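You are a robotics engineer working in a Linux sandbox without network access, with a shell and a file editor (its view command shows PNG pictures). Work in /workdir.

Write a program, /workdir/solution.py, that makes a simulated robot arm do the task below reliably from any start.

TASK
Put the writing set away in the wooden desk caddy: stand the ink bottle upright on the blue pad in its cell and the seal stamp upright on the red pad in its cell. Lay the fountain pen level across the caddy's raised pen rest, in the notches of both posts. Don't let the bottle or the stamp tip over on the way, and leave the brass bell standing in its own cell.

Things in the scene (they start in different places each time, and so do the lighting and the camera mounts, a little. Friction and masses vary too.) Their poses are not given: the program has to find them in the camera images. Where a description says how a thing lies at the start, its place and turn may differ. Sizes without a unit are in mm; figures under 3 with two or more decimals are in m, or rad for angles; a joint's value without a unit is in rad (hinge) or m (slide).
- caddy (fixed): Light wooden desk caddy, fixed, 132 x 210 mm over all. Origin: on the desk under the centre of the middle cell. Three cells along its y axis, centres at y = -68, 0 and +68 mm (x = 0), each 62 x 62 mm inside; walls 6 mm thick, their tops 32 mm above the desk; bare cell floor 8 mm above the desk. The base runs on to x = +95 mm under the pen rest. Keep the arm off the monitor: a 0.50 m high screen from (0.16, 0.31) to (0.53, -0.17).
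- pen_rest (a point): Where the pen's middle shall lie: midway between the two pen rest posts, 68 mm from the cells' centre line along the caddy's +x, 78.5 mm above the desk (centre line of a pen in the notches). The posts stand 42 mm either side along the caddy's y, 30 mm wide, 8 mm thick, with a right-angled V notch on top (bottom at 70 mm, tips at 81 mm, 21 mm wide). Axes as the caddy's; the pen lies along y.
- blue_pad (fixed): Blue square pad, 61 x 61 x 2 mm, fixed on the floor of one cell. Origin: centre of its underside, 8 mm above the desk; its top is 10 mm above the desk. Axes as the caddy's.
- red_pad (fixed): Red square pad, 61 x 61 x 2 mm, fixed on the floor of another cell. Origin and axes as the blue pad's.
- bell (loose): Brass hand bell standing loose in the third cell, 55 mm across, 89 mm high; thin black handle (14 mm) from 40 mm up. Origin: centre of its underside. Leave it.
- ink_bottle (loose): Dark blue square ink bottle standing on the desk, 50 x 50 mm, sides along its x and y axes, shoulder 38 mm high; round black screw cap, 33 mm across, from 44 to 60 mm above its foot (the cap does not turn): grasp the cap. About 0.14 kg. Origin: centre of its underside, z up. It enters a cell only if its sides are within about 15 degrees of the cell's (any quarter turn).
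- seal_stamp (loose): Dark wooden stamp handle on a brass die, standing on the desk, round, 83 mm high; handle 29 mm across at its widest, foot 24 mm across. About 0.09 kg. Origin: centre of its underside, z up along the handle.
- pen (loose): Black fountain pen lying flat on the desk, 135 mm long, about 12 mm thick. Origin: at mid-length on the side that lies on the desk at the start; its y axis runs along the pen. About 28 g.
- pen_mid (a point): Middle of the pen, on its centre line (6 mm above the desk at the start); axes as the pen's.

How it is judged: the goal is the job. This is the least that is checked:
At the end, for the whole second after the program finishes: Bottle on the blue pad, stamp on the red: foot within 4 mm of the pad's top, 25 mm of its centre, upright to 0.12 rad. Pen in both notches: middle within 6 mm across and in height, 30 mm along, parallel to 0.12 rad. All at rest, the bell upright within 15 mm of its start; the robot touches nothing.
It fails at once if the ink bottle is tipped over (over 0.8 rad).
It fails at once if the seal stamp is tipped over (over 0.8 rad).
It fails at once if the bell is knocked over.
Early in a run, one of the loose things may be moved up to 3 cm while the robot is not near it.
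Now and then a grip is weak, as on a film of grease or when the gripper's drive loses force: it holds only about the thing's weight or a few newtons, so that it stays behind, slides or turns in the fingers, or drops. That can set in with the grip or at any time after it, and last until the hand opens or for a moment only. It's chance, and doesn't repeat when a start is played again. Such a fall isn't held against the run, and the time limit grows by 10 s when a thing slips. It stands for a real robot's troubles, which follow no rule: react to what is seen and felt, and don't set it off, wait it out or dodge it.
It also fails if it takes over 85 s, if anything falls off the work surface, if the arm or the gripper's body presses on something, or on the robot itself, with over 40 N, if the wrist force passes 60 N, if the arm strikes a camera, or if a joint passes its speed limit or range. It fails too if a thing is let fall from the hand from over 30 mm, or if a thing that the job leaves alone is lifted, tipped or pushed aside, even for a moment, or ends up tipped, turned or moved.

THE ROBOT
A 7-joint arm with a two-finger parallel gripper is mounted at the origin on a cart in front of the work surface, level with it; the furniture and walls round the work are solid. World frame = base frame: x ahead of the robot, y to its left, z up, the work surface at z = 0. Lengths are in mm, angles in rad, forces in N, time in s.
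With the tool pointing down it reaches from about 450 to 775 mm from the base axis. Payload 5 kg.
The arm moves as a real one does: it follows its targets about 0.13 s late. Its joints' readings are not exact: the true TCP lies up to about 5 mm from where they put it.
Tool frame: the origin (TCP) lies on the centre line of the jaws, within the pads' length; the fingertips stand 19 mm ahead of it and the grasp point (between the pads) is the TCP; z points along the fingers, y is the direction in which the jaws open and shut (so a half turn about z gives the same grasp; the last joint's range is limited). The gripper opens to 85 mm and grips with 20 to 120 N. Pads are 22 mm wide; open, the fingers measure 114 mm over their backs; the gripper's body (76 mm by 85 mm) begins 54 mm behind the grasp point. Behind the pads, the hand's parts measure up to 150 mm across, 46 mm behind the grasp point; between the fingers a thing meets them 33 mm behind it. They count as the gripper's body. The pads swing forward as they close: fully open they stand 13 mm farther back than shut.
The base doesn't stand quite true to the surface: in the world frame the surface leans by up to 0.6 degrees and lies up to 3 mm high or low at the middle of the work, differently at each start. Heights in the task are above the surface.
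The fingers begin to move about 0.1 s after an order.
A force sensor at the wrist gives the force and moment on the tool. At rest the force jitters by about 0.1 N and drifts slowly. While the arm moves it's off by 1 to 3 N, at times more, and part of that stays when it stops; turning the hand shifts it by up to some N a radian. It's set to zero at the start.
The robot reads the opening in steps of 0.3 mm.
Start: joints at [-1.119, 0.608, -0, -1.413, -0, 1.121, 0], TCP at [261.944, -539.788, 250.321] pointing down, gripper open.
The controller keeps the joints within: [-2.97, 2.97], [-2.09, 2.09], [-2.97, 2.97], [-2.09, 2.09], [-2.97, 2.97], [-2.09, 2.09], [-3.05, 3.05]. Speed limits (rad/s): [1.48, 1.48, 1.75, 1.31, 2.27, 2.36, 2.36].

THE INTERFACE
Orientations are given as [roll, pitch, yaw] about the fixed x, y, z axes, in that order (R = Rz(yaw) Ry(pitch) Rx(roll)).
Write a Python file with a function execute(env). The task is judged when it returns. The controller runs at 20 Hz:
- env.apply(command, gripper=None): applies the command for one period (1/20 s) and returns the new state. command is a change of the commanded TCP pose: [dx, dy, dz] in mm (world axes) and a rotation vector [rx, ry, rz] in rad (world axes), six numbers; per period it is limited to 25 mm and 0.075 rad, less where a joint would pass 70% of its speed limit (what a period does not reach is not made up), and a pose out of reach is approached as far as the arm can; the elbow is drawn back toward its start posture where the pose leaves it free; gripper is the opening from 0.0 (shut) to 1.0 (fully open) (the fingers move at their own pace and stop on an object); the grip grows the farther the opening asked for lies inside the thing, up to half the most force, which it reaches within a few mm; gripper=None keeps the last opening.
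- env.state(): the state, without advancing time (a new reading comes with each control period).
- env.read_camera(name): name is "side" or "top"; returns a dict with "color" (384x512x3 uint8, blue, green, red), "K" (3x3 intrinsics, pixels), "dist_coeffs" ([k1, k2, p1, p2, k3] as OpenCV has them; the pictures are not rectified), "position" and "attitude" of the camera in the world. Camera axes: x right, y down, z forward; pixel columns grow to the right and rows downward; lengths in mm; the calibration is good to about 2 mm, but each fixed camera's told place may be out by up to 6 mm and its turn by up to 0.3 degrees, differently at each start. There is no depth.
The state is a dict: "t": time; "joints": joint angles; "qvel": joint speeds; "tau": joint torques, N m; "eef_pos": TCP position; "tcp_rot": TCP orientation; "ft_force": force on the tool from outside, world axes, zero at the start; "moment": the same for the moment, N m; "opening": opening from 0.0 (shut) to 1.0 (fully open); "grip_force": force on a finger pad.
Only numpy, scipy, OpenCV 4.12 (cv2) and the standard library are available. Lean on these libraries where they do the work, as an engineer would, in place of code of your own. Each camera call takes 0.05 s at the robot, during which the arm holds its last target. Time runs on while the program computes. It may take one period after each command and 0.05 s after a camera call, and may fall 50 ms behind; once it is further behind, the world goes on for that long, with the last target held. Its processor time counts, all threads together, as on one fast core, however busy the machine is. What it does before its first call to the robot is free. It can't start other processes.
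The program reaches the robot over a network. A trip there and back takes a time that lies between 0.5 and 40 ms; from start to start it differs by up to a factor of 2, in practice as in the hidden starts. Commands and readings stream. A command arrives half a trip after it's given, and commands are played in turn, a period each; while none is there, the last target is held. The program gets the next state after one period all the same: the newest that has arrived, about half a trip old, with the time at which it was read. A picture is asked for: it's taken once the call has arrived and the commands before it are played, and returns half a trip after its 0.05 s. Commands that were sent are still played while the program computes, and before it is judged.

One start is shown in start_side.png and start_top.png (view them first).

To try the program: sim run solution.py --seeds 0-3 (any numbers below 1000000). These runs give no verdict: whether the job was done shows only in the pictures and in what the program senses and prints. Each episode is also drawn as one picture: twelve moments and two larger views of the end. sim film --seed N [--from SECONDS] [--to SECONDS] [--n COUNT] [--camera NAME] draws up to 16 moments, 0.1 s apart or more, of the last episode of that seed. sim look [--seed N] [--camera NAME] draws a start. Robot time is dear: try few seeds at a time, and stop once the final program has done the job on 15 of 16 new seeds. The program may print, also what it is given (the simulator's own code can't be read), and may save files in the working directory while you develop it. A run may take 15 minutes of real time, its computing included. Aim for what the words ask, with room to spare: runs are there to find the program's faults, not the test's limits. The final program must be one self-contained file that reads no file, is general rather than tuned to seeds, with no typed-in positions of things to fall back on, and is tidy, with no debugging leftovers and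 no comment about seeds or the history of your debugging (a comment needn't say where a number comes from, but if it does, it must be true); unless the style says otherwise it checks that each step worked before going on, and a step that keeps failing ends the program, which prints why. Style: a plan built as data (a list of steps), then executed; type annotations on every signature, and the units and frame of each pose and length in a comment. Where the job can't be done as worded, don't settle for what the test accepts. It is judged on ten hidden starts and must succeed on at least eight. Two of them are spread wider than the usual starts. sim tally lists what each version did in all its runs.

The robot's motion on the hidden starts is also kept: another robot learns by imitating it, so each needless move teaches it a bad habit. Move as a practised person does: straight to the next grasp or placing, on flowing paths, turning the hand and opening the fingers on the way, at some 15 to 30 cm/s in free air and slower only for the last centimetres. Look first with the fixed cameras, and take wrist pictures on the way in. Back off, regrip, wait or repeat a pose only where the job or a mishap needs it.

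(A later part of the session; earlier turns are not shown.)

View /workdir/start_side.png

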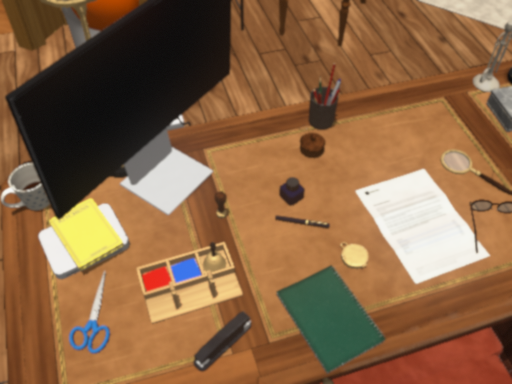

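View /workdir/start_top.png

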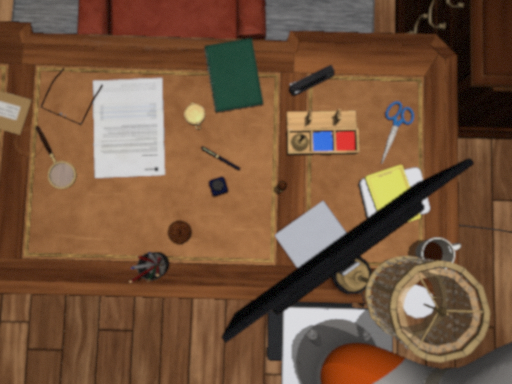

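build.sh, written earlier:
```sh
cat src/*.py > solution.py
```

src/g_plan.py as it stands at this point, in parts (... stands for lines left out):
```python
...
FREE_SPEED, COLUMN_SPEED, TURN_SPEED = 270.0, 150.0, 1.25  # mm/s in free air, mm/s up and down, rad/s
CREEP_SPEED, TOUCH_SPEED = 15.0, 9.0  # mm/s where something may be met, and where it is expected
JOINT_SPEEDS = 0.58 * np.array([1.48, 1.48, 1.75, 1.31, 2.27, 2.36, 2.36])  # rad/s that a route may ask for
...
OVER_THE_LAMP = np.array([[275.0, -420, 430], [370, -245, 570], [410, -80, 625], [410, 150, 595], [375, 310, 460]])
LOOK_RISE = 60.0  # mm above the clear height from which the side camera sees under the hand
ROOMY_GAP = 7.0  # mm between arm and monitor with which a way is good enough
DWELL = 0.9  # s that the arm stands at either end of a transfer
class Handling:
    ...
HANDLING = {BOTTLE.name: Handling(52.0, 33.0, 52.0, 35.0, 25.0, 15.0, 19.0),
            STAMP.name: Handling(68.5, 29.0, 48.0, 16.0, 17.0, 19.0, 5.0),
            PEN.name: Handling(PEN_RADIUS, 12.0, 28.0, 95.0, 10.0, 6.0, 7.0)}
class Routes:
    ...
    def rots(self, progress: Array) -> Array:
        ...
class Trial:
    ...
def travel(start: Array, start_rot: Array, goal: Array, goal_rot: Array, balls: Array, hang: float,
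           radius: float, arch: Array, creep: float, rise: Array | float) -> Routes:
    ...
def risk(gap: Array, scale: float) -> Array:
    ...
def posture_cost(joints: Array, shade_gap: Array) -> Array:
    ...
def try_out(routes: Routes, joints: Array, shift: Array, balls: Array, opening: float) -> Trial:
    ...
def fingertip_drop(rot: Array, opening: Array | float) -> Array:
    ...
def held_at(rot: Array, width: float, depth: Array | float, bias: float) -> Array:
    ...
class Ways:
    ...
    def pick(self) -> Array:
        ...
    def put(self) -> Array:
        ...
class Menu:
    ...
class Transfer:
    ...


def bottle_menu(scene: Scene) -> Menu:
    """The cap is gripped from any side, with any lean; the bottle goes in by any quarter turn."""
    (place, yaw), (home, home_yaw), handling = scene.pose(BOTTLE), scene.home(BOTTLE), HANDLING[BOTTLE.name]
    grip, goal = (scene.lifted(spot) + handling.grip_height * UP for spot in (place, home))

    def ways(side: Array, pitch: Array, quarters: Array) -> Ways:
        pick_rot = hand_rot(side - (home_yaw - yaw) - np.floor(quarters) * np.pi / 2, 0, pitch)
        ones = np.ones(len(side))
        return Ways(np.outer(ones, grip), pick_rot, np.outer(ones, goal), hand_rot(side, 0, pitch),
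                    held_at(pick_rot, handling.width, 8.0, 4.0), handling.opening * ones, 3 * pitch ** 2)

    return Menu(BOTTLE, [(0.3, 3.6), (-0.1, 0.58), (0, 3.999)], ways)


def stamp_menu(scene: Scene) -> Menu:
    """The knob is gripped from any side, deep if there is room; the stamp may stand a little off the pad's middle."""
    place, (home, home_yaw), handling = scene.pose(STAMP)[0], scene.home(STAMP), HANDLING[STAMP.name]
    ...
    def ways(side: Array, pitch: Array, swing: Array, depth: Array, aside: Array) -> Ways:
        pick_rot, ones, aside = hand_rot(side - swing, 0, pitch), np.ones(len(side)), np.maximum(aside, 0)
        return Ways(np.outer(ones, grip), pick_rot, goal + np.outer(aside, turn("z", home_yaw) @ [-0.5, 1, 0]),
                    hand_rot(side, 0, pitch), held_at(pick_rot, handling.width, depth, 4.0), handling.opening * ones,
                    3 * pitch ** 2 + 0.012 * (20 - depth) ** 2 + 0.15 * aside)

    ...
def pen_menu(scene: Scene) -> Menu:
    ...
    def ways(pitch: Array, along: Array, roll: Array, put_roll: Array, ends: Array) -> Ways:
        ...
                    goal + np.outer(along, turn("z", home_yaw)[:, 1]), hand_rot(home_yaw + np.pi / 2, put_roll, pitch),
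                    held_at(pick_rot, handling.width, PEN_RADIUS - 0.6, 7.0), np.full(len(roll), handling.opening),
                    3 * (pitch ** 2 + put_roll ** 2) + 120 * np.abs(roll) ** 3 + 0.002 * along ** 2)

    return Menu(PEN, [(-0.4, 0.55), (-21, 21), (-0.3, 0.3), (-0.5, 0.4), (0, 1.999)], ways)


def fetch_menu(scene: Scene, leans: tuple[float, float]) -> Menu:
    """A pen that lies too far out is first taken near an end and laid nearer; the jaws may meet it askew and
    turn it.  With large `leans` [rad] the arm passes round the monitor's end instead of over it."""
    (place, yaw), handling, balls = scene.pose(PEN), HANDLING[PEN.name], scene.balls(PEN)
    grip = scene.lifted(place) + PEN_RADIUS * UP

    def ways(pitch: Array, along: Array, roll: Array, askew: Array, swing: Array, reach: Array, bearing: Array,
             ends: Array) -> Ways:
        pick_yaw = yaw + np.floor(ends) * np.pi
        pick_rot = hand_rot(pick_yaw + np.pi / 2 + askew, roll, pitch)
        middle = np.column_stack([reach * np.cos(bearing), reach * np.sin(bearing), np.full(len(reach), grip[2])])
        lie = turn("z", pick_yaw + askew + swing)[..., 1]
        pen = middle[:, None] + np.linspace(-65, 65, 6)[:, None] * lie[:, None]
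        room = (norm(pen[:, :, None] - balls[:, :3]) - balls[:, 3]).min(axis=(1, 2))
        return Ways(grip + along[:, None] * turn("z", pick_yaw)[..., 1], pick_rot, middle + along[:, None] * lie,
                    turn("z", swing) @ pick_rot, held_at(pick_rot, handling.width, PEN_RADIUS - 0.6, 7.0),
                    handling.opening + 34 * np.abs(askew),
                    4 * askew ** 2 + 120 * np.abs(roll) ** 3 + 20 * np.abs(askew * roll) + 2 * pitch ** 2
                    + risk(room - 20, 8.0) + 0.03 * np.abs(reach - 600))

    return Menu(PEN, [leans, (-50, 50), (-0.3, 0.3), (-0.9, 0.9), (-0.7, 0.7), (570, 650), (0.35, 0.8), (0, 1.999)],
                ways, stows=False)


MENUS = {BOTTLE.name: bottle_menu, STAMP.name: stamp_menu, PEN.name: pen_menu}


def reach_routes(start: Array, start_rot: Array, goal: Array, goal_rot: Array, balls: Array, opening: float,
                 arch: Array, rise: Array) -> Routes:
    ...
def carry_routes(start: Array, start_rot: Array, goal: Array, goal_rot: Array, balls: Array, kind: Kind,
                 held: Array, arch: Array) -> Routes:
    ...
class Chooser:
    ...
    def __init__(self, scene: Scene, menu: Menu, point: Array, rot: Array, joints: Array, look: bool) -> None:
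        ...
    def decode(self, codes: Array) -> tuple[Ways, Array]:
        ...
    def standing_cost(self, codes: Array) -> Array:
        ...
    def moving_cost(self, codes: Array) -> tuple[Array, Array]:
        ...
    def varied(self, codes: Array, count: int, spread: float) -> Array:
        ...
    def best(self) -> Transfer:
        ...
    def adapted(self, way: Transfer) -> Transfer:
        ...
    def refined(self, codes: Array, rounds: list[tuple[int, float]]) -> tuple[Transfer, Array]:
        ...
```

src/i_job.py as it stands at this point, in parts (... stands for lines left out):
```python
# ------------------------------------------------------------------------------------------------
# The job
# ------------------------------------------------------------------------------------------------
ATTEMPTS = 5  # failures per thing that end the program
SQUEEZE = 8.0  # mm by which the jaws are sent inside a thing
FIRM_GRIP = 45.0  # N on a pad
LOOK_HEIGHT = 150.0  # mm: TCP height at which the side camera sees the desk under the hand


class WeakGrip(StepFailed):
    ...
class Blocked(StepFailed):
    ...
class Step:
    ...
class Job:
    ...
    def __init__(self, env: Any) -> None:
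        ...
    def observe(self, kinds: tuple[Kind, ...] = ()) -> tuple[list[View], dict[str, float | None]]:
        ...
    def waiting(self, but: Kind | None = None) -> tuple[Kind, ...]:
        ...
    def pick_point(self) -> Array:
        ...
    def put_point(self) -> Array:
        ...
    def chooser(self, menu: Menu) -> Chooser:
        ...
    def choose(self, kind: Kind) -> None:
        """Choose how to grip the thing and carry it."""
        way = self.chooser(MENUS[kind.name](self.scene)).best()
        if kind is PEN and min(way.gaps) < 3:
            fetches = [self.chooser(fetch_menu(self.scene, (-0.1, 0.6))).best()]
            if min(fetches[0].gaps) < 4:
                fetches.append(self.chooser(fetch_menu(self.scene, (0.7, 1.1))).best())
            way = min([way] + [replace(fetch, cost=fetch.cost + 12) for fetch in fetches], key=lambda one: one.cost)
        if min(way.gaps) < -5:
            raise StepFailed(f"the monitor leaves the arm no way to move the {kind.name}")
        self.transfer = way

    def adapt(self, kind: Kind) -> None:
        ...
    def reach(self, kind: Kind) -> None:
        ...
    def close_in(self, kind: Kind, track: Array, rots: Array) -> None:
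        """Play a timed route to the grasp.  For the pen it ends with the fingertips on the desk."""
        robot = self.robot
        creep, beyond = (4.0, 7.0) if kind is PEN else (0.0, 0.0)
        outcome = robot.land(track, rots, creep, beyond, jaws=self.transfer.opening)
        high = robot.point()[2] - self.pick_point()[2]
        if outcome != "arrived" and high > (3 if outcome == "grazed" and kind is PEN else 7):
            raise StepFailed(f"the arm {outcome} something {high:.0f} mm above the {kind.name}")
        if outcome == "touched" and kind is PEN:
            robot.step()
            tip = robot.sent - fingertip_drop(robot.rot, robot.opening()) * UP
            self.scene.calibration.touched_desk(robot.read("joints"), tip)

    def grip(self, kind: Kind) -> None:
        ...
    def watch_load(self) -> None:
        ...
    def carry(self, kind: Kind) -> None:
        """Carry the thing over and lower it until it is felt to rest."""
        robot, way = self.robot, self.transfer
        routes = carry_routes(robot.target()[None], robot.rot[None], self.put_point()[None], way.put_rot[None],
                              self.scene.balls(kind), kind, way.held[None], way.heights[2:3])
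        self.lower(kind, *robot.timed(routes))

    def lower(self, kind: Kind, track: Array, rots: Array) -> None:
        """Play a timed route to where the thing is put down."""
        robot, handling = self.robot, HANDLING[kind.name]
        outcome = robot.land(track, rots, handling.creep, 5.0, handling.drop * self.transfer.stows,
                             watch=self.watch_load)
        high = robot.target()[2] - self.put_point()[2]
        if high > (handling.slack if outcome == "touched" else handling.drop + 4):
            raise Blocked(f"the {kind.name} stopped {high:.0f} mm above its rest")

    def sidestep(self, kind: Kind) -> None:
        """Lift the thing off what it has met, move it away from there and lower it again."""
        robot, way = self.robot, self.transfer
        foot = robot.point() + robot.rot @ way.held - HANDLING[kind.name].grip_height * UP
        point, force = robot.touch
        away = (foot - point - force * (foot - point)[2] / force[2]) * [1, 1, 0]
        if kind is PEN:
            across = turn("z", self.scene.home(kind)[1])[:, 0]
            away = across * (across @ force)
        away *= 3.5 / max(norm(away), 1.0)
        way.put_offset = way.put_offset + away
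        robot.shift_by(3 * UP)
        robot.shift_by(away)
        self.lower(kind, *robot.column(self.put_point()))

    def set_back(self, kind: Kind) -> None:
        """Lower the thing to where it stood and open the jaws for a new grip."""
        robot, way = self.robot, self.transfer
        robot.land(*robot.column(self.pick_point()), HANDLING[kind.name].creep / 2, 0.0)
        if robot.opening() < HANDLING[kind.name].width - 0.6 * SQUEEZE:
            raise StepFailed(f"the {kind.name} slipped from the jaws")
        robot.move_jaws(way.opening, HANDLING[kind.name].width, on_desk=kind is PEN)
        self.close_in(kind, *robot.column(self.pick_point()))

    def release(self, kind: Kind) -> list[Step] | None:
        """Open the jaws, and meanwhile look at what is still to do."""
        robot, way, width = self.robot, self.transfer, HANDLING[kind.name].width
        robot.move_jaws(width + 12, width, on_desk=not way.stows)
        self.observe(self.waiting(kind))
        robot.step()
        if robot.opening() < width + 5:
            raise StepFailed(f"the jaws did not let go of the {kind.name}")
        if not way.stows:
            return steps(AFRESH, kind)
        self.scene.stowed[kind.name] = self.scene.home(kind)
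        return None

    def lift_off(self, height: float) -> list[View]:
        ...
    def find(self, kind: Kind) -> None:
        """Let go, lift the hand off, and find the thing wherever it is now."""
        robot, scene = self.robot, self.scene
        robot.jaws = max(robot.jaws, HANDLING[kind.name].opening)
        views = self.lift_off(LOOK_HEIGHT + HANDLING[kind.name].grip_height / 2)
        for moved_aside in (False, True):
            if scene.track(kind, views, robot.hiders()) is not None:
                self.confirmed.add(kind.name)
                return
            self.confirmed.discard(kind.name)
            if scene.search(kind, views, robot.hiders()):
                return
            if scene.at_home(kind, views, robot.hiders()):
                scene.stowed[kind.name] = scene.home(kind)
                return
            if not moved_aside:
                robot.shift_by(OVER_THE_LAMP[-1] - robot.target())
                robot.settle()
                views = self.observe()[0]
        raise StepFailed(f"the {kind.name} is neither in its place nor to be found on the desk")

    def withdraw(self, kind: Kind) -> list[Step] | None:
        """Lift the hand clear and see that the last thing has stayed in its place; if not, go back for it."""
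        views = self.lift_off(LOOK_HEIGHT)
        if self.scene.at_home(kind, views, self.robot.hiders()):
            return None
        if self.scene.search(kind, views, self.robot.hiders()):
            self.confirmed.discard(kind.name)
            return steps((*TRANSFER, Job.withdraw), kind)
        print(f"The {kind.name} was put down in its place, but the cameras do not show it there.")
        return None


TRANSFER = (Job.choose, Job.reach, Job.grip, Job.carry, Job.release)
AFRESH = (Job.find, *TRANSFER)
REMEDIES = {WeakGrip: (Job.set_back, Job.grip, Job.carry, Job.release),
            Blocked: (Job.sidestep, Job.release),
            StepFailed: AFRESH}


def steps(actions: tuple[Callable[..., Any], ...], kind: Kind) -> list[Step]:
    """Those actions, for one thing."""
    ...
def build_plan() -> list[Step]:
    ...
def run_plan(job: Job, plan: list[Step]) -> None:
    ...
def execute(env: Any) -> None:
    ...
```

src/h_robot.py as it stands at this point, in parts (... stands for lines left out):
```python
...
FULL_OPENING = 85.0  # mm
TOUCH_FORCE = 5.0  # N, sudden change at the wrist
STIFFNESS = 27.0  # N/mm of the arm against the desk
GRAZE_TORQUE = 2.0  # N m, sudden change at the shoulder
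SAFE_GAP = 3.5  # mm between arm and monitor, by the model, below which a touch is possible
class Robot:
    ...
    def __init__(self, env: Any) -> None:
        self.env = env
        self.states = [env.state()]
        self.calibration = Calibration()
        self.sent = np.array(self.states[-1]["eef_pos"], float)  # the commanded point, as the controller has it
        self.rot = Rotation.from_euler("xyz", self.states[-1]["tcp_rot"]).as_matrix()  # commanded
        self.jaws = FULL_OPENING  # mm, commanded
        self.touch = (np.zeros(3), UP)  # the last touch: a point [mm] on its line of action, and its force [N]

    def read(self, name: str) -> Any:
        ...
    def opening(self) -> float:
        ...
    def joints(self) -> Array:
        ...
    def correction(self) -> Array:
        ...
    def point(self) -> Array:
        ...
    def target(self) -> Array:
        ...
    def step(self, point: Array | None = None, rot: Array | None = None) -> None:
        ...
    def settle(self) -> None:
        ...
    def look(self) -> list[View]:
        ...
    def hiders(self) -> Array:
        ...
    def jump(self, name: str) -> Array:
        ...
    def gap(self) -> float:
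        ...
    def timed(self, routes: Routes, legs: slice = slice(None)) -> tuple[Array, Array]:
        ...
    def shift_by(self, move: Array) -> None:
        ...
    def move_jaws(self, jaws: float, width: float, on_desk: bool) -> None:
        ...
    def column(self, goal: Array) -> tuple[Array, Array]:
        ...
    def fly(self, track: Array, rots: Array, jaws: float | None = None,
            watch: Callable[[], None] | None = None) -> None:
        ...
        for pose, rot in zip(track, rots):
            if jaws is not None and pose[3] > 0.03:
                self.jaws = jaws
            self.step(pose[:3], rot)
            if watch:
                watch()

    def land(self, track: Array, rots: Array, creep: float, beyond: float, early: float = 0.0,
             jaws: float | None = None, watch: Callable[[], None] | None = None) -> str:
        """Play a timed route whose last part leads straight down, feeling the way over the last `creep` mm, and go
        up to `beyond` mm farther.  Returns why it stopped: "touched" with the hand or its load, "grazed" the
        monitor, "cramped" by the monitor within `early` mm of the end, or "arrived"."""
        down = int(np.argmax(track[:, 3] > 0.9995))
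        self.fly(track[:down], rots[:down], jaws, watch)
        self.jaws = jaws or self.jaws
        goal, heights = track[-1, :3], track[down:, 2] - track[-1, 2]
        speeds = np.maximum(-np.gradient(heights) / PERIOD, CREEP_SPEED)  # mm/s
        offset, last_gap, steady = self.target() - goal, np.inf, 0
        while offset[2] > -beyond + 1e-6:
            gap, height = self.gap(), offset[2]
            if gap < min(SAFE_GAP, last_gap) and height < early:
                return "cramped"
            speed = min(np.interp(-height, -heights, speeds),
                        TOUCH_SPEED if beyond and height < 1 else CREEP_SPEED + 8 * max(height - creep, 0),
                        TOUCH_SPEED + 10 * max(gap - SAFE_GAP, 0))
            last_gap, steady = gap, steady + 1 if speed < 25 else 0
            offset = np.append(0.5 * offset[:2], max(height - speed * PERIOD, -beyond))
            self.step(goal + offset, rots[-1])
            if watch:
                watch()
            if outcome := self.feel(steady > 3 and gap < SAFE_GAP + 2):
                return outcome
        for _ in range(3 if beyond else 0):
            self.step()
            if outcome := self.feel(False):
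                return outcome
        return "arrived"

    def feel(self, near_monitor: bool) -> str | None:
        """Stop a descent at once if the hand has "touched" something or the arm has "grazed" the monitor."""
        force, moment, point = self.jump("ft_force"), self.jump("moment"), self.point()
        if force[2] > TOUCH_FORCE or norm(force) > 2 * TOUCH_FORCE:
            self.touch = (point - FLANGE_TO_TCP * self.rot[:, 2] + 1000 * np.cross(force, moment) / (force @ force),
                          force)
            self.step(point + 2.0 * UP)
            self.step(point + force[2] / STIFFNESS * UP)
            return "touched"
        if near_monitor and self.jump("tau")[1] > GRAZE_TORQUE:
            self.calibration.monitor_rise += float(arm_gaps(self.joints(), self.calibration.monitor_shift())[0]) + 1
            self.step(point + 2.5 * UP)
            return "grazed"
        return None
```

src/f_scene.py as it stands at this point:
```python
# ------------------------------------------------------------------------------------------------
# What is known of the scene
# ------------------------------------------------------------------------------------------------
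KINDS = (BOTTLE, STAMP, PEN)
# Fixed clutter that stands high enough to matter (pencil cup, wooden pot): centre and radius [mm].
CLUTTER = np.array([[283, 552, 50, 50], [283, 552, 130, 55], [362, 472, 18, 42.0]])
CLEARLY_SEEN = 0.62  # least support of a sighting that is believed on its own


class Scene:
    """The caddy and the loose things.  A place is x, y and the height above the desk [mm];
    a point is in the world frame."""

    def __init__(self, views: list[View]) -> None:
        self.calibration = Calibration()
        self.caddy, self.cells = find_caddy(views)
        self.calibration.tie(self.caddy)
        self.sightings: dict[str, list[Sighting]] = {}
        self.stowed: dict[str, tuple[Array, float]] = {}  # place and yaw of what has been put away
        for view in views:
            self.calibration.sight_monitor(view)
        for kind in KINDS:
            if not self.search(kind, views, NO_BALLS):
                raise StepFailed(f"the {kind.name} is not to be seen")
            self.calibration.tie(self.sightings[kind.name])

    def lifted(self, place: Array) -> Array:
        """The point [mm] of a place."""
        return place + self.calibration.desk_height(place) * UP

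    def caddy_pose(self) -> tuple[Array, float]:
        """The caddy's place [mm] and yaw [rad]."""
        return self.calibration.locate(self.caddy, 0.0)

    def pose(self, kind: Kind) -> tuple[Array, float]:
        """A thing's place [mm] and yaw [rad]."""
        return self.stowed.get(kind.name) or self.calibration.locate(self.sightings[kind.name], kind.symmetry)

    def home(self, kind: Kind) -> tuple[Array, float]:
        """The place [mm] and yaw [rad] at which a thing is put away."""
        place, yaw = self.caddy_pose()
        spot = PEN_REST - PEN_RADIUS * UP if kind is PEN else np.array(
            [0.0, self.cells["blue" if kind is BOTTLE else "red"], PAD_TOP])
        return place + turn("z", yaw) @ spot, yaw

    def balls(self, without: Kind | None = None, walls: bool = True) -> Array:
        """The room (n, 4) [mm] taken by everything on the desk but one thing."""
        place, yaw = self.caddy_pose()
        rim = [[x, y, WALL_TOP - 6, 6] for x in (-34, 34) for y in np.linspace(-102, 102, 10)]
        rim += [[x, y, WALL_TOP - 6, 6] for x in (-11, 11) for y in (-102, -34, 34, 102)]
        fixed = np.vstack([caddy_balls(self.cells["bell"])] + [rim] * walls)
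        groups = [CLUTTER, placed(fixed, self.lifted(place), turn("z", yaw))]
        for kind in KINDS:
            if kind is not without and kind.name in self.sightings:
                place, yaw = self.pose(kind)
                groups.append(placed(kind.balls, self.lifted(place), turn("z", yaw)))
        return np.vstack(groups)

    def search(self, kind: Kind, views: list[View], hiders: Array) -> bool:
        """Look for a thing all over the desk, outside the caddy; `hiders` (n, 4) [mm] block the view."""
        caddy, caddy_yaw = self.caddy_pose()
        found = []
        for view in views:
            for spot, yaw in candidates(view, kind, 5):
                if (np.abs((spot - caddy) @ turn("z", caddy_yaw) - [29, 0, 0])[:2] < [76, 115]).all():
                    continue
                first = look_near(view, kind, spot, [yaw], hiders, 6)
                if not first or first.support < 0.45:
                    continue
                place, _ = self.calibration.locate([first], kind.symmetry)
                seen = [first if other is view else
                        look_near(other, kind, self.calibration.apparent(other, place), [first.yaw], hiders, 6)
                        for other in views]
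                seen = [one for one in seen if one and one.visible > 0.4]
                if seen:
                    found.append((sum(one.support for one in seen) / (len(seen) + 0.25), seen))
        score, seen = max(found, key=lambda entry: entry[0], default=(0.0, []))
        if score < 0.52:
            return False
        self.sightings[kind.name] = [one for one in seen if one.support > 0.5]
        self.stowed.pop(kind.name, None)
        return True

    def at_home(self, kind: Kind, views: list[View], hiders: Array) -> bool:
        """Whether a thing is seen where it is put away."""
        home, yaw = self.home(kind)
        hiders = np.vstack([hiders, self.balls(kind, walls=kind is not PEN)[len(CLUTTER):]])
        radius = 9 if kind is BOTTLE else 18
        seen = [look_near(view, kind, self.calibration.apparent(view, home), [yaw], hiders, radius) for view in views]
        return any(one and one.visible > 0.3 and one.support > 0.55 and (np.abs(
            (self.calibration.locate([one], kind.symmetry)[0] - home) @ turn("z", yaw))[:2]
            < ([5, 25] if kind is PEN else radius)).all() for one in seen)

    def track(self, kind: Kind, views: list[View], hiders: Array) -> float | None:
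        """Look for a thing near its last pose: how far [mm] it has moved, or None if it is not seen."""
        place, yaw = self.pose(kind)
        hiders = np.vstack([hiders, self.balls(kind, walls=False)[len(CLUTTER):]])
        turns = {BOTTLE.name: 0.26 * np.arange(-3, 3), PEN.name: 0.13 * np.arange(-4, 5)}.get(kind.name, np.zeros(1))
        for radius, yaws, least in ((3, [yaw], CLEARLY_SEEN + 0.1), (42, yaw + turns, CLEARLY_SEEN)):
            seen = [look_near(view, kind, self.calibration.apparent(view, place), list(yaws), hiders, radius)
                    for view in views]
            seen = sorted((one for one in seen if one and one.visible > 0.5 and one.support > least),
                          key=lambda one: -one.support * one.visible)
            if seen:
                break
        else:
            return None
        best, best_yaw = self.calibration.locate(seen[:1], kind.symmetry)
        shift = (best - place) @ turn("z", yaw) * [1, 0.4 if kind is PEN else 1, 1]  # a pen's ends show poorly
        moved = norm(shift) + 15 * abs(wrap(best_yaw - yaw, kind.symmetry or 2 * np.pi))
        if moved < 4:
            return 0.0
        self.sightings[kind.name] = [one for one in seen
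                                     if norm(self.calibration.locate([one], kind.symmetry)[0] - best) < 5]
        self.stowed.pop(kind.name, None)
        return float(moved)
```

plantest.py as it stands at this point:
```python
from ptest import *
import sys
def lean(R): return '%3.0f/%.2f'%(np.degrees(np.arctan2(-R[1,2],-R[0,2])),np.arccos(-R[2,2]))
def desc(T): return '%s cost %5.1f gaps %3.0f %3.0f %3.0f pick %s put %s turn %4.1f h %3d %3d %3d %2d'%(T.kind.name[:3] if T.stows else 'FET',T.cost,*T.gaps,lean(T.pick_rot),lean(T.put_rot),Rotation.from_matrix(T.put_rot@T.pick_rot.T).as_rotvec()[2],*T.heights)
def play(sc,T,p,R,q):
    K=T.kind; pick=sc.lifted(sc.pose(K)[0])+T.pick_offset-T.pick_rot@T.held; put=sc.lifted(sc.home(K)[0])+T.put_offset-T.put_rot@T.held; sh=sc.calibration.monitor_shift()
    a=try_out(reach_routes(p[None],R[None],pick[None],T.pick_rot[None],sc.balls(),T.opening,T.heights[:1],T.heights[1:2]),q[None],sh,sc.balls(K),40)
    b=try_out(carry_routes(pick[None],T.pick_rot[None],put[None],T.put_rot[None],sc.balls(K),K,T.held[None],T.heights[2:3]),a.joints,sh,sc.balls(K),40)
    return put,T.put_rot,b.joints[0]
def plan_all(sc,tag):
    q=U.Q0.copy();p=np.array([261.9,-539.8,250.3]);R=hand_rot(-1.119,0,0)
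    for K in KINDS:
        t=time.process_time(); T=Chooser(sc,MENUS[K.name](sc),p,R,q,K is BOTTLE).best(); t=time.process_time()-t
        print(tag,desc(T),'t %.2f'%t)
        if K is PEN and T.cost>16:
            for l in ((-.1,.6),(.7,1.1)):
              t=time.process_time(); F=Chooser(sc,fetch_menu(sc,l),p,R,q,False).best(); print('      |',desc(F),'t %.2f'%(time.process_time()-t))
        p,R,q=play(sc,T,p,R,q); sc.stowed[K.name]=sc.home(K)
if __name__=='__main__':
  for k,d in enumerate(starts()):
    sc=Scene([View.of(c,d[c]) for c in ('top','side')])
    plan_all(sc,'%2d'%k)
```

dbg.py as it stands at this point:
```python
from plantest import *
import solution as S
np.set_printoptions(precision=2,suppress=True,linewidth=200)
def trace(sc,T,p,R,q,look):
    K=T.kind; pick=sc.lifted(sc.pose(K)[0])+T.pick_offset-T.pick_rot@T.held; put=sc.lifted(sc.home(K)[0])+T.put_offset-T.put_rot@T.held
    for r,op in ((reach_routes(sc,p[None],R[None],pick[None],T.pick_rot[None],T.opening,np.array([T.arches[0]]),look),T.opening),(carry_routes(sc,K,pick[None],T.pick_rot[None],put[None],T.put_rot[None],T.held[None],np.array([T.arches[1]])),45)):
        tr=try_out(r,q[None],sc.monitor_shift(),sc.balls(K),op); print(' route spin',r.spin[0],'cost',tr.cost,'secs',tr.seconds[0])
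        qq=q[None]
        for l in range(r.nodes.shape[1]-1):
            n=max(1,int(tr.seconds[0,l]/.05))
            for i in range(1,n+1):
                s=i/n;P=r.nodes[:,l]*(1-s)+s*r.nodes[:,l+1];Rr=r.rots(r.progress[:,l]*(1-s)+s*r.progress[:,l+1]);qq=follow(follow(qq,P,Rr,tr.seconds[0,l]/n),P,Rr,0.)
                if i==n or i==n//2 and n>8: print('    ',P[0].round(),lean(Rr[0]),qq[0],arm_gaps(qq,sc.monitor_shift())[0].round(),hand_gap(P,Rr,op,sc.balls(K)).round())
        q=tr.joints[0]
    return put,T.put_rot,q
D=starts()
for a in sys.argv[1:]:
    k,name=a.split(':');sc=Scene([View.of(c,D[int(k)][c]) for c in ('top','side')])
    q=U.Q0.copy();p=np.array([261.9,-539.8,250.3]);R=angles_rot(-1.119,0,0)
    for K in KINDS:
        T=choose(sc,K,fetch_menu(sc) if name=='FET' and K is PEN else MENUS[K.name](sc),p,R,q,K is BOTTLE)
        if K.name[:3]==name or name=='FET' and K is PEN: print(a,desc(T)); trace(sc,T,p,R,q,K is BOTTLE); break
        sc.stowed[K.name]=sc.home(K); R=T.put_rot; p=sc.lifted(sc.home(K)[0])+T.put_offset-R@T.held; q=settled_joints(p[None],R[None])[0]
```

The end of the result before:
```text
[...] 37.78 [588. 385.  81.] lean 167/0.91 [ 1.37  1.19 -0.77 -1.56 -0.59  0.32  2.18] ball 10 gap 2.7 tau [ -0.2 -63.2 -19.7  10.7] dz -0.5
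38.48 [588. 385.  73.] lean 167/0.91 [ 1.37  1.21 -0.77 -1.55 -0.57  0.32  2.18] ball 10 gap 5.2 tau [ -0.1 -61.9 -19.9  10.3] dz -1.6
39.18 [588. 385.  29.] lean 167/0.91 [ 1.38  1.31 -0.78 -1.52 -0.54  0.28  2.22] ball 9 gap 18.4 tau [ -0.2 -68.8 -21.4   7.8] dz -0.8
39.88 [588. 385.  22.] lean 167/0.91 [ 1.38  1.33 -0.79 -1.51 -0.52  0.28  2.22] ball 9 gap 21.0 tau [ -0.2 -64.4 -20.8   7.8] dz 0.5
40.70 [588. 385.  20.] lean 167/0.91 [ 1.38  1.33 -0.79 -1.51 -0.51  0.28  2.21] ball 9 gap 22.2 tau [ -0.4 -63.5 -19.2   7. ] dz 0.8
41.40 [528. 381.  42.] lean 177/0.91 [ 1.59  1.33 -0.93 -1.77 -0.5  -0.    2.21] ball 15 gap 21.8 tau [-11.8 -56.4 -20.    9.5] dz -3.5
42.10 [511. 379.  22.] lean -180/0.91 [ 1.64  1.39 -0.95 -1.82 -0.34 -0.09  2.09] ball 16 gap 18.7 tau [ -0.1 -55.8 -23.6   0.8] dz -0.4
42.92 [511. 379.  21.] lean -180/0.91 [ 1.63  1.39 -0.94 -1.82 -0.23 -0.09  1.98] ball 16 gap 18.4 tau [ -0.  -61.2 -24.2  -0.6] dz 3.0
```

```bash
cd /workdir && sim --help 2>&1 | head -30; python3 - <<'EOF'
def sub(f,a,b):
    s=open(f).read(); assert s.count(a)==1,(f,a,s.count(a)); open(f,'w').write(s.replace(a,b))
g='src/g_plan.py'; j='src/i_job.py'; h='src/h_robot.py'; f='src/f_scene.py'
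# bottle: depth setting
sub(g,'''"""The cap is gripped from any side, with any lean; the bottle goes in by any quarter turn."""''','''"""The cap is gripped from any side, deep if there is room; the bottle goes in by any quarter turn."""''')
sub(g,"def ways(side: Array, pitch: Array, quarters: Array) -> Ways:","def ways(side: Array, pitch: Array, quarters: Array, depth: Array) -> Ways:")
sub(g,"        ones = np.ones(len(side))\n        return Ways(np.outer(ones, grip), pick_rot, np.outer(ones, goal)","        ones, depth = np.ones(len(side)), np.minimum(depth, 8.0)\n        return Ways(np.outer(ones, grip), pick_rot, np.outer(ones, goal)")
sub(g,"held_at(pick_rot, handling.width, 8.0, 4.0), handling.opening * ones, 3 * pitch ** 2)","held_at(pick_rot, handling.width, depth, 4.0), handling.opening * ones,\n                    3 * pitch ** 2 + 0.5 * (8 - depth))")
sub(g,"(0, 3.999)], ways)","(0, 3.999), (2, 14)], ways)")
sub(g,"def fetch_menu(scene: Scene, leans: tuple[float, float]) -> Menu:","def fetch_menu(scene: Scene) -> Menu:")
sub(g,"""laid nearer; the jaws may meet it askew and
    turn it.  With large `leans` [rad] the arm passes round the monitor's end instead of over it.\"\"\"""","""laid nearer; the jaws may meet it askew and
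    turn it.\"\"\"""")
sub(g,"""[leans, (-50, 50), (-0.3, 0.3), (-0.9, 0.9), (-0.7, 0.7), (570, 650), (0.35, 0.8), (0, 1.999)],
                ways, stows=False)""","""[(-0.1, 0.6), (-50, 50), (-0.3, 0.3), (-0.9, 0.9), (-0.7, 0.7), (570, 650), (0.35, 0.8),
                      (0, 1.999)], ways, stows=False)""")
sub(j,'''            fetches = [self.chooser(fetch_menu(self.scene, (-0.1, 0.6))).best()]
            if min(fetches[0].gaps) < 4:
                fetches.append(self.chooser(fetch_menu(self.scene, (0.7, 1.1))).best())
            way = min([way] + [replace(fetch, cost=fetch.cost + 12) for fetch in fetches], key=lambda one: one.cost)
''','''            fetch = self.chooser(fetch_menu(self.scene)).best()
            way = fetch if fetch.cost + FETCH_COST < way.cost else way
''')
sub(j,"ATTEMPTS = 5","FETCH_COST = 12.0  # of the second transfer that a fetch makes necessary\nATTEMPTS = 5")
# landing relative to the true goal
sub(h,'''    def land(self, track: Array, rots: Array, creep: float, beyond: float, early: float = 0.0,
             jaws: float | None = None, watch: Callable[[], None] | None = None) -> str:
        """Play a timed route whose last part leads straight down, feeling the way over the last `creep` mm, and go
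        up to `beyond` mm farther.  Returns why it stopped: "touched" with the hand or its load, "grazed" the
        monitor, "cramped" by the monitor within `early` mm of the end, or "arrived"."""
''','''    def land(self, track: Array, rots: Array, goal: Array, creep: float, beyond: float, early: float = 0.0,
             jaws: float | None = None, watch: Callable[[], None] | None = None) -> str:
        """Play a timed route whose last part leads straight down toward `goal` [mm], feeling the way over the last
        `creep` mm, and go up to `beyond` mm farther.  Returns why it stopped: "touched" with the hand or its load,
        "grazed" the monitor, "cramped" by the monitor less than `early` mm above the goal, or "arrived"."""
''')
sub(h,"        goal, heights = track[-1, :3], track[down:, 2] - track[-1, 2]\n","        heights = track[down:, 2] - goal[2]\n")
sub(h,"steady + 1 if speed < 25 else 0","steady + 1 if speed <= CREEP_SPEED else 0")
sub(h,"self.feel(steady > 3 and gap < SAFE_GAP + 2)","self.feel(steady > 5 and gap < SAFE_GAP + 1)")
sub(h,'''        if near_monitor and self.jump("tau")[1] > GRAZE_TORQUE:
''','''        growing = np.diff([state["tau"][1] for state in self.states[-3:]], n=2)[0] > -0.3
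        if near_monitor and growing and self.jump("tau")[1] > GRAZE_TORQUE:
            self.touch = None
''')
sub(h,"        self.touch = (np.zeros(3), UP)  # the last touch: a point [mm] on its line of action, and its force [N]","        self.touch: tuple[Array, Array] | None = None  # the last: a point [mm] on its line of action, its force [N]")
sub(j,"outcome = robot.land(track, rots, creep, beyond, jaws=self.transfer.opening)","outcome = robot.land(track, rots, self.pick_point(), creep, beyond, jaws=self.transfer.opening)")
sub(j,'''        high = robot.point()[2] - self.pick_point()[2]
        if outcome != "arrived" and high > (3 if outcome == "grazed" and kind is PEN else 7):''','''        high = robot.target()[2] - self.pick_point()[2]
        if high > (5.5 if kind is PEN else 8):''')
sub(j,'''        routes = carry_routes(robot.target()[None], robot.rot[None], self.put_point()[None], way.put_rot[None],
''','''        goal = self.put_point() + way.heights[3] * UP
        routes = carry_routes(robot.target()[None], robot.rot[None], goal[None], way.put_rot[None],
''')
sub(j,"robot.land(track, rots, handling.creep, 5.0, handling.drop * self.transfer.stows,\n                             watch","robot.land(track, rots, self.put_point(), handling.creep, 5.0, handling.drop, watch")
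sub(j,"handling.drop + 4):","handling.drop + 7):")
sub(j,'''        foot = robot.point() + robot.rot @ way.held - HANDLING[kind.name].grip_height * UP
        point, force = robot.touch
        away = (foot - point - force * (foot - point)[2] / force[2]) * [1, 1, 0]
        if kind is PEN:
            across = turn("z", self.scene.home(kind)[1])[:, 0]
            away = across * (across @ force)
        away *= 3.5 / max(norm(away), 1.0)
        way.put_offset = way.put_offset + away
        robot.shift_by(3 * UP)
        robot.shift_by(away)
''','''        if robot.touch:
            point, force = robot.touch
            lever = robot.point() + robot.rot @ way.held - HANDLING[kind.name].grip_height * UP - point
            across = turn("z", self.scene.home(kind)[1])[:, 0]
            away = across * (across @ force) if kind is PEN else lever - force * lever[2] / max(force[2], 1.0)
            away = away * [1, 1, 0] * 3.5 / max(norm(away), 1.0)
            way.put_offset = way.put_offset + away
            robot.shift_by(3 * UP + away)
''')
sub(j,"robot.land(*robot.column(self.pick_point()), HANDLING[kind.name].creep / 2, 0.0)","robot.land(*robot.column(self.pick_point()), self.pick_point(), HANDLING[kind.name].creep / 2, 0.0)")
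sub(j,'''        if not way.stows:
            return steps(AFRESH, kind)
        self.scene.stowed[kind.name] = self.scene.home(kind)
        return None
''','''        if way.stows:
            self.scene.stow(kind)
            return None
        lie = robot.rot[:, 0] * [1, 1, 0] / norm(robot.rot[:2, 0])
        middle = robot.point() + robot.rot @ way.held - lie * (lie @ robot.rot @ way.pick_rot.T @ way.pick_offset)
        self.scene.assumed[kind.name] = (middle * [1, 1, 0], np.arctan2(-lie[0], lie[1]))
        self.confirmed.discard(kind.name)
        return steps(TRANSFER, kind)
''')
sub(j,"                scene.stowed[kind.name] = scene.home(kind)\n","                scene.stow(kind)\n")
sub(j,'''AFRESH = (Job.find, *TRANSFER)
''','')
sub(j,"StepFailed: AFRESH}","StepFailed: (Job.find, *TRANSFER)}")
sub(f,"        self.stowed: dict[str, tuple[Array, float]] = {}  # place and yaw of what has been put away\n","        self.assumed: dict[str, tuple[Array, float]] = {}  # place and yaw [rad] at which the hand has left a thing\n        self.stowed: set[str] = set()\n")
sub(f,"return self.stowed.get(kind.name) or","return self.assumed.get(kind.name) or")
sub(f,'''        self.sightings[kind.name] = [one for one in seen if one.support > 0.5]
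        self.stowed.pop(kind.name, None)
''','''        self.relocate(kind, [one for one in seen if one.support > 0.5])
''')
sub(f,'''        if moved < 4:
            return 0.0
        self.sightings[kind.name] = [one for one in seen
                                     if norm(self.calibration.locate([one], kind.symmetry)[0] - best) < 5]
        self.stowed.pop(kind.name, None)
''','''        if moved < 4 and kind.name not in self.assumed:
            return 0.0
        self.relocate(kind, [one for one in seen if norm(self.calibration.locate([one], kind.symmetry)[0] - best) < 5])
''')
sub(f,"    def balls(self",'''    def stow(self, kind: Kind) -> None:
        """Note that a thing has been put away."""
        self.assumed[kind.name] = self.home(kind)
        self.stowed.add(kind.name)

    def relocate(self, kind: Kind, sightings: list[Sighting]) -> None:
        """Note where a thing is seen on the desk."""
        self.sightings[kind.name] = sightings
        self.assumed.pop(kind.name, None)
        self.stowed.discard(kind.name)

    def balls(self''')
sub('dev_tail.txt'," AFRESH = tuple(_new[f] for f in AFRESH);","")
sub('dev_tail.txt',"if o != 'arrived' or a[2]:","if o != 'arrived' or a[3]:")
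sub('dev_tail.txt',"self.target()[2] - track[-1, 2]","self.target()[2] - a[1][2]")
sub('plantest.py',"sc.stowed[K.name]=sc.home(K)","sc.stow(K)")
sub('plantest.py',"for l in ((-.1,.6),(.7,1.1)):","if min(T.gaps)<3:")
sub('plantest.py',"fetch_menu(sc,l)","fetch_menu(sc)")
EOF
sh build.sh
cat > fid.py <<'EOF'
# planner fidelity: replay each chosen way finely on the controller model
from plantest import *
import sys
class E:
    def __init__(s,p,R,q): s.s=dict(eef_pos=p,tcp_rot=Rotation.from_matrix(R).as_euler('xyz'),joints=q)
    def state(s): return s.s
def fine(ro,p,R,q,sh,balls,op):
    tr,rots=Robot(E(p,R,q)).timed(ro); J=[q[None]]
    for a,b in list(zip(tr,rots))+[(tr[-1],rots[-1])]*16: J.append(follow(follow(J[-1],a[None,:3],b[None],.05),a[None,:3],b[None],0.))
    J=np.vstack(J); g=arm_gaps(J,sh)[0]; m=(tr[:,3]>.02)&(tr[:,3]<.9995)
    return J[-1],g[1:len(tr)+1][m].min(),g[1:][np.r_[tr[:,3]>=.9995,[True]*16]].min(),hand_gap(tr[m,:3],rots[m],op,balls).min(),(np.abs(np.diff(J,axis=0))/.05/(JOINT_SPEEDS/.58)).max(),J[:,5].min()
for k,d in enumerate(starts()):
    sc=Scene([View.of(c,d[c]) for c in ('top','side')]); sh=sc.calibration.monitor_shift()
    q=U.Q0.copy();p=np.array([261.9,-539.8,250.3]);R=hand_rot(-1.119,0,0)
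    for K in KINDS:
        T=Chooser(sc,MENUS[K.name](sc),p,R,q,K is BOTTLE).best()
        if K is PEN and min(T.gaps)<3:
            F=Chooser(sc,fetch_menu(sc),p,R,q,False).best()
            if F.cost+12<T.cost: T=F
        pick=sc.lifted(sc.pose(K)[0])+T.pick_offset-T.pick_rot@T.held; put=sc.lifted(sc.home(K)[0])+T.put_offset-T.put_rot@T.held+T.heights[3]*UP
        a=fine(reach_routes(p[None],R[None],pick[None],T.pick_rot[None],sc.balls(),T.opening,T.heights[:1],T.heights[1:2]),p,R,q,sh,sc.balls(K),T.opening)
        b=fine(carry_routes(pick[None],T.pick_rot[None],put[None],T.put_rot[None],sc.balls(K),K,T.held[None],T.heights[2:3]),pick,T.pick_rot,a[0],sh,sc.balls(K),HANDLING[K.name].width)
        print('%2d'%k,desc(T),'| %3.0f %3.0f hand %3.0f v%.2f q6 %.2f'%a[1:],'| %3.0f %3.0f hand %3.0f v%.2f q6 %.2f'%b[1:])
        p,R,q=put,T.put_rot,b[0]; sc.stow(K)
EOF
OMP_NUM_THREADS=1 python3 fid.py
```

```text
usage: sim [-h] {run,look,film,tally} ...

positional arguments:
  {run,look,film,tally}

options:
  -h, --help            show this help message and exit
 0 ink cost  17.6 gaps  18  21   6 pick  75/0.48 put 122/0.48 turn  0.8 h  15  62  35  1 |  32  21 hand 149 v0.44 q6 1.07 |  15   4 hand  58 v0.42 q6 0.61
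 0 sea cost  19.4 gaps  18  22   3 pick 118/0.47 put 107/0.47 turn -0.2 h  15   9  17  0 |  17  22 hand  26 v0.34 q6 0.61 |  14   2 hand  48 v0.33 q6 0.72
 0 pen cost  18.2 gaps  12  10   4 pick -178/0.24 put 159/0.42 turn -2.5 h  46   6  31  0 |  13  10 hand  34 v0.44 q6 0.52 |   7   3 hand  16 v0.38 q6 0.42
 1 ink cost  12.1 gaps  21  22  12 pick 115/0.38 put  65/0.38 turn -0.9 h  31  60  15  0 |  30  22 hand 120 v0.42 q6 0.91 |  22  11 hand  58 v0.29 q6 0.91
 1 sea cost   6.7 gaps  18  21  20 pick -161/0.39 put 103/0.39 turn -1.7 h  15  13  15  0 |  27  22 hand  27 v0.47 q6 0.47 |  20  20 hand  33 v0.42 q6 0.47
 1 pen cost  13.4 gaps  17   6  22 pick -174/0.37 put 131/0.22 turn -0.3 h  21  10  18  0 |  15   7 hand   8 v0.36 q6 0.28 |  25  22 hand  18 v0.34 q6 0.28
 2 ink cost   9.9 gaps  21  30  14 pick -171/0.34 put 112/0.34 turn -1.3 h  53  77  19  0 |  49  30 hand 105 v0.35 q6 0.47 |  21  12 hand  37 v0.22 q6 0.47
 2 sea cost   4.6 gaps  22  28  20 pick 114/0.40 put 135/0.40 turn  0.4 h  17   0  15  0 |  21  28 hand  22 v0.35 q6 0.70 |  19  19 hand  29 v0.35 q6 0.56
 2 pen cost  12.1 gaps  21  10  11 pick 165/0.28 put 151/0.35 turn -2.2 h  17  26  43  0 |  18  10 hand  13 v0.47 q6 0.47 |  15  10 hand  20 v0.40 q6 0.47
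 3 ink cost  19.8 gaps   9  15   9 pick  12/0.32 put 132/0.32 turn  2.1 h  33  62 155  0 |  28  16 hand 129 v0.40 q6 0.93 |  -6  -6 hand  34 v0.57 q6 0.64
 3 sea cost  12.6 gaps  28  14   8 pick -146/0.37 put 133/0.37 turn -1.4 h  47  30  19  0 |  21  14 hand  28 v0.56 q6 0.44 |  23   5 hand  51 v0.24 q6 0.44
 3 pen cost  21.2 gaps  15  11   5 pick -160/0.31 put 165/0.34 turn -2.6 h  98  12  93  0 |  13  11 hand  22 v0.43 q6 0.32 |   6   2 hand  21 v0.40 q6 0.32
 4 ink cost  20.9 gaps  20  11   3 pick 160/0.30 put  84/0.30 turn -1.3 h  18 248  15  0 |  79  11 hand 248 v0.37 q6 0.48 |  17   0 hand  60 v0.29 q6 0.48
 4 sea cost   6.8 gaps  22  29  18 pick 152/0.30 put 128/0.30 turn -0.4 h  15   9  16  0 |  19  29 hand  30 v0.25 q6 0.64 |  29  18 hand  32 v0.26 q6 0.64
 4 FET cost   8.0 gaps  18  10  18 pick -168/0.27 put 155/0.27 turn -0.6 h  15   0  22  0 |  15  10 hand  20 v0.44 q6 0.45 |  17  18 hand  48 v0.52 q6 0.45
 5 ink cost  14.9 gaps  19  17   8 pick -133/0.29 put 121/0.29 turn -1.8 h  61  65  15  0 |  37  18 hand 108 v0.36 q6 0.42 |  22   4 hand  51 v0.38 q6 0.42
 5 sea cost  16.2 gaps  18  21   5 pick 122/0.45 put 116/0.45 turn -0.1 h  15  20  16  0 |  22  21 hand  29 v0.41 q6 0.67 |  17   5 hand  54 v0.35 q6 0.62
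 5 pen cost  10.2 gaps  11  19   9 pick 121/0.24 put 156/0.44 turn -1.0 h  15  38  15  0 |  12  18 hand  20 v0.20 q6 0.61 |  15   9 hand  22 v0.27 q6 0.40
 6 ink cost  14.1 gaps  12  29   6 pick -129/0.34 put 121/0.34 turn -1.9 h  19  60  15  0 |  42  29 hand  68 v0.36 q6 0.41 |   4   1 hand  38 v0.29 q6 0.41
 6 sea cost   6.6 gaps  16  20  14 pick 149/0.38 put 128/0.38 turn -0.4 h  15   3  29  0 |  15  20 hand  28 v0.32 q6 0.64 |  20  14 hand  34 v0.32 q6 0.63
 6 pen cost  21.4 gaps  12   3   9 pick -164/0.35 put 149/0.31 turn -0.7 h  15   1  26  0 |   4   3 hand  10 v0.26 q6 0.31 |  16   9 hand  15 v0.27 q6 0.31
 7 ink cost  14.3 gaps  18  10  21 pick  36/0.32 put 154/0.32 turn  2.0 h  20  61  37  0 |  20  10 hand 162 v0.48 q6 0.93 |  11  12 hand  43 v0.55 q6 0.55
 7 sea cost   6.5 gaps  31  21  13 pick 147/0.45 put 134/0.45 turn -0.2 h  18   0  26  0 |  28  20 hand  17 v0.54 q6 0.55 |  32  13 hand  50 v0.29 q6 0.56
 7 FET cost   4.4 gaps  15  15  18 pick -168/0.26 put 178/0.26 turn -0.2 h  15   1  15  0 |  23  15 hand  17 v0.38 q6 0.41 |  18  18 hand  70 v0.45 q6 0.39
 8 ink cost   8.3 gaps  26  23  16 pick 106/0.43 put  99/0.43 turn -0.1 h  16  98  20  0 |  38  23 hand 106 v0.43 q6 1.02 |  23  17 hand  38 v0.27 q6 0.83
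 8 sea cost   3.5 gaps  21  22  24 pick 111/0.26 put  91/0.26 turn -0.3 h  15   7  16  0 |  25  22 hand  22 v0.20 q6 0.81 |  23  24 hand  35 v0.28 q6 0.81
 8 pen cost  10.0 gaps  15   7  12 pick -159/0.37 put 141/0.44 turn -1.8 h  15   0  19  0 |  11   7 hand  19 v0.49 q6 0.30 |  19  11 hand  18 v0.43 q6 0.30
 9 ink cost  78.1 gaps  10  -1  -4 pick 133/0.38 put 101/0.38 turn -0.6 h  17 163  17 19 |  51  -1 hand 185 v0.40 q6 0.55 |  -1  -4 hand  39 v0.37 q6 0.55
 9 sea cost  15.1 gaps  12  25   7 pick -152/0.32 put 115/0.32 turn -1.6 h  15  10  37  0 |   5  25 hand  33 v0.39 q6 0.43 |  21   7 hand  68 v0.30 q6 0.43
 9 pen cost  14.7 gaps  12  18   5 pick -178/0.33 put 155/0.39 turn -1.9 h  29   1  46  0 |  17  18 hand  24 v0.32 q6 0.39 |   9   5 hand  23 v0.31 q6 0.39
10 ink cost  13.0 gaps  21  26  14 pick  41/0.31 put 102/0.31 turn  1.1 h  45  90  28  0 |  54  26 hand 102 v0.38 q6 1.08 |  13  12 hand  40 v0.44 q6 0.84
10 sea cost   5.5 gaps  26  33  19 pick 132/0.24 put 118/0.24 turn -0.3 h  15   5  16  0 |  24  33 hand  22 v0.24 q6 0.80 |  29  19 hand  31 v0.28 q6 0.79
10 pen cost  16.6 gaps  15   7   9 pick -173/0.21 put 163/0.51 turn -2.3 h  36 173 124  0 |  37   7 hand  18 v0.53 q6 0.46 |  13   8 hand  16 v0.47 q6 0.26
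11 ink cost  13.6 gaps  19  13  19 pick  22/0.32 put 144/0.32 turn  2.1 h  29  61  17  0 |  25  13 hand 102 v0.41 q6 0.96 |  12  12 hand  31 v0.52 q6 0.61
11 sea cost   8.1 gaps  20  19  13 pick 119/0.50 put 115/0.50 turn -0.1 h  17   5  15  0 |  23  19 hand  23 v0.52 q6 0.61 |  24  13 hand  67 v0.31 q6 0.68
11 pen cost   5.7 gaps  14  16  14 pick 129/0.20 put 154/0.33 turn -1.5 h  15   2  17  0 |  19  16 hand  23 v0.37 q6 0.66 |  19  13 hand  26 v0.37 q6 0.56
12 ink cost  13.4 gaps  34  21  18 pick  44/0.31 put 101/0.31 turn  1.0 h  22  65  16  0 |  32  21 hand  75 v0.39 q6 1.00 |  30  17 hand  61 v0.50 q6 0.82
12 sea cost   4.0 gaps  27  21  22 pick  89/0.09 put  84/0.09 turn -0.1 h  15   0  15  0 |  24  21 hand  33 v0.19 q6 0.75 |  22  22 hand  32 v0.37 q6 0.75
12 pen cost  13.0 gaps  29   4  18 pick -151/0.36 put 143/0.32 turn -1.1 h  15   0  18  0 |  11   4 hand  19 v0.35 q6 0.32 |  24  18 hand  16 v0.42 q6 0.32
13 ink cost  11.8 gaps  30  24  12 pick 171/0.35 put 130/0.35 turn -0.7 h  38  68  19  0 |  49  24 hand 104 v0.37 q6 0.57 |  19  12 hand  33 v0.28 q6 0.56
13 sea cost   6.5 gaps  21  23  21 pick 121/0.35 put 138/0.35 turn  0.3 h  15   2  16  0 |  21  23 hand  23 v0.36 q6 0.61 |  24  21 hand  37 v0.38 q6 0.63
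13 pen cost  15.5 gaps  28   7   7 pick 164/0.26 put 173/0.48 turn -2.3 h  15   0  19  1 |  13   7 hand  19 v0.35 q6 0.63 |  11   6 hand  13 v0.37 q6 0.32
14 ink cost  11.6 gaps  28  15  10 pick 114/0.28 put  73/0.28 turn -0.7 h  28  73  15  0 |  28  15 hand 133 v0.40 q6 0.80 |  19   9 hand  34 v0.28 q6 0.80
14 sea cost   6.2 gaps  25  24  20 pick  79/0.41 put  98/0.41 turn  0.3 h  15   5  15  0 |  20  24 hand  20 v0.35 q6 0.95 |  30  21 hand  36 v0.35 q6 0.89
14 FET cost  45.4 gaps   7  -1   7 pick -163/0.45 put 162/0.45 turn -0.6 h  15   0  20  0 |   0  -1 hand  24 v0.43 q6 0.21 |   7   7 hand  57 v0.58 q6 0.21
15 ink cost  10.7 gaps  20  20  15 pick 134/0.26 put  83/0.26 turn -0.9 h  28  60  23  0 |  30  20 hand 111 v0.38 q6 0.74 |  20  13 hand  68 v0.26 q6 0.74
15 sea cost   9.0 gaps  19  20  12 pick 118/0.51 put 107/0.51 turn -0.2 h  15  20  28  0 |  20  18 hand  35 v0.51 q6 0.76 |  19  12 hand  53 v0.30 q6 0.70
15 FET cost  30.8 gaps  13   0  12 pick -141/0.45 put -172/0.45 turn -0.5 h  61   4  29  0 |   6   0 hand  34 v0.54 q6 0.22 |   8  12 hand  53 v0.57 q6 0.22
16 ink cost  13.5 gaps  27  20  10 pick 121/0.41 put 113/0.41 turn -0.1 h  16  70  26  0 |  28  20 hand  87 v0.42 q6 0.83 |  25  10 hand  62 v0.29 q6 0.69
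16 sea cost   5.4 gaps  25  29  21 pick  94/0.36 put 128/0.36 turn  0.6 h  15   3  15  0 |  22  29 hand  31 v0.30 q6 0.69 |  32  21 hand  33 v0.48 q6 0.70
16 pen cost   5.6 gaps  24  18  15 pick -163/0.25 put 155/0.38 turn -1.1 h  23   9  22  0 |  26  18 hand  14 v0.18 q6 0.41 |  23  14 hand  20 v0.28 q6 0.41
17 ink cost  13.3 gaps  16  24   7 pick -148/0.36 put 124/0.36 turn -1.5 h  15  60  15  0 |  46  24 hand 142 v0.37 q6 0.41 |  10   4 hand  34 v0.25 q6 0.41
17 sea cost   8.1 gaps  16  16  14 pick  83/0.42 put 127/0.42 turn  0.8 h  42   0  15  0 |  15  16 hand  29 v0.39 q6 0.61 |  20  15 hand  28 v0.34 q6 0.63
17 pen cost  17.9 gaps  12   6   8 pick 159/0.41 put 145/0.39 turn -0.2 h  15   0  15  0 |  15   6 hand  19 v0.49 q6 0.44 |   7   7 hand  22 v0.28 q6 0.43
18 ink cost  11.2 gaps  26  17  29 pick  31/0.32 put 146/0.32 turn  2.0 h  29  62  15  0 |  33  17 hand 140 v0.37 q6 1.00 |  22  26 hand  41 v0.48 q6 0.65
18 sea cost   3.7 gaps  35  24  22 pick -174/0.31 put 126/0.31 turn -1.0 h  15   0  15  0 |  37  24 hand  20 v0.30 q6 0.56 |  39  21 hand  46 v0.29 q6 0.56
18 pen cost   4.3 gaps  30  15  18 pick -178/0.07 put 165/0.30 turn -1.7 h  15   2  15  0 |  26  15 hand  14 v0.41 q6 0.62 |  23  17 hand  27 v0.41 q6 0.55
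19 ink cost  12.2 gaps  20  25  11 pick -173/0.34 put 112/0.34 turn -1.3 h  23  71  15  0 |  37  25 hand 121 v0.35 q6 0.44 |  25   9 hand  66 v0.22 q6 0.44
19 sea cost  13.6 gaps  20  22   6 pick 111/0.45 put 112/0.45 turn  0.0 h  20   0  22  0 |  24  22 hand  32 v0.36 q6 0.71 |  17   6 hand  45 v0.34 q6 0.68
19 pen cost  25.2 gaps  16   6   7 pick -169/0.31 put 167/0.21 turn -2.7 h 235   5  15  0 |  10   6 hand  45 v0.53 q6 0.34 |   7   4 hand  25 v0.41 q6 0.34
20 ink cost  10.8 gaps  22  15  17 pick  70/0.35 put 125/0.35 turn  1.0 h  24 106  24  0 |  63  15 hand 155 v0.42 q6 1.12 |  16  15 hand  35 v0.44 q6 0.68
20 sea cost  12.4 gaps  25  21   7 pick -175/0.44 put 109/0.44 turn -1.3 h  24  59  33  0 |  25  21 hand  22 v0.33 q6 0.39 |  21   6 hand  69 v0.27 q6 0.39
20 FET cost  18.0 gaps  13   5  10 pick -166/0.28 put -138/0.28 turn  0.5 h  52  13  85  0 |  14   6 hand  30 v0.43 q6 0.35 |  10   9 hand  75 v0.28 q6 0.27
21 ink cost  26.9 gaps  13  16   5 pick -178/0.43 put 113/0.43 turn -1.2 h  52  60  15 18 |  22  16 hand 122 v0.36 q6 0.34 |  16   3 hand  66 v0.32 q6 0.34
21 sea cost  12.0 gaps  16  26   7 pick  76/0.46 put 127/0.46 turn  0.9 h  28   0  15  0 |  13  26 hand  29 v0.35 q6 0.71 |   9   7 hand  18 v0.35 q6 0.56
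21 pen cost  10.6 gaps  17  17   9 pick 156/0.28 put 152/0.39 turn -0.4 h  18   0  15  0 |  18  16 hand  19 v0.26 q6 0.42 |  16   9 hand  20 v0.28 q6 0.42
22 ink cost  10.8 gaps  14  14  17 pick  73/0.32 put  92/0.32 turn  0.3 h  25  99  15  0 |  33  14 hand 134 v0.42 q6 0.96 |  14  18 hand  39 v0.29 q6 0.91
22 sea cost   3.2 gaps  26  23  25 pick  79/0.37 put 119/0.37 turn  0.7 h  15   0  15  0 |  25  23 hand  16 v0.31 q6 0.91 |  25  26 hand  28 v0.45 q6 0.79
22 pen cost   7.4 gaps  27  11  22 pick 169/0.24 put 153/0.23 turn -0.3 h  16  11  15  0 |  20  11 hand  13 v0.24 q6 0.51 |  27  22 hand  19 v0.29 q6 0.51
```

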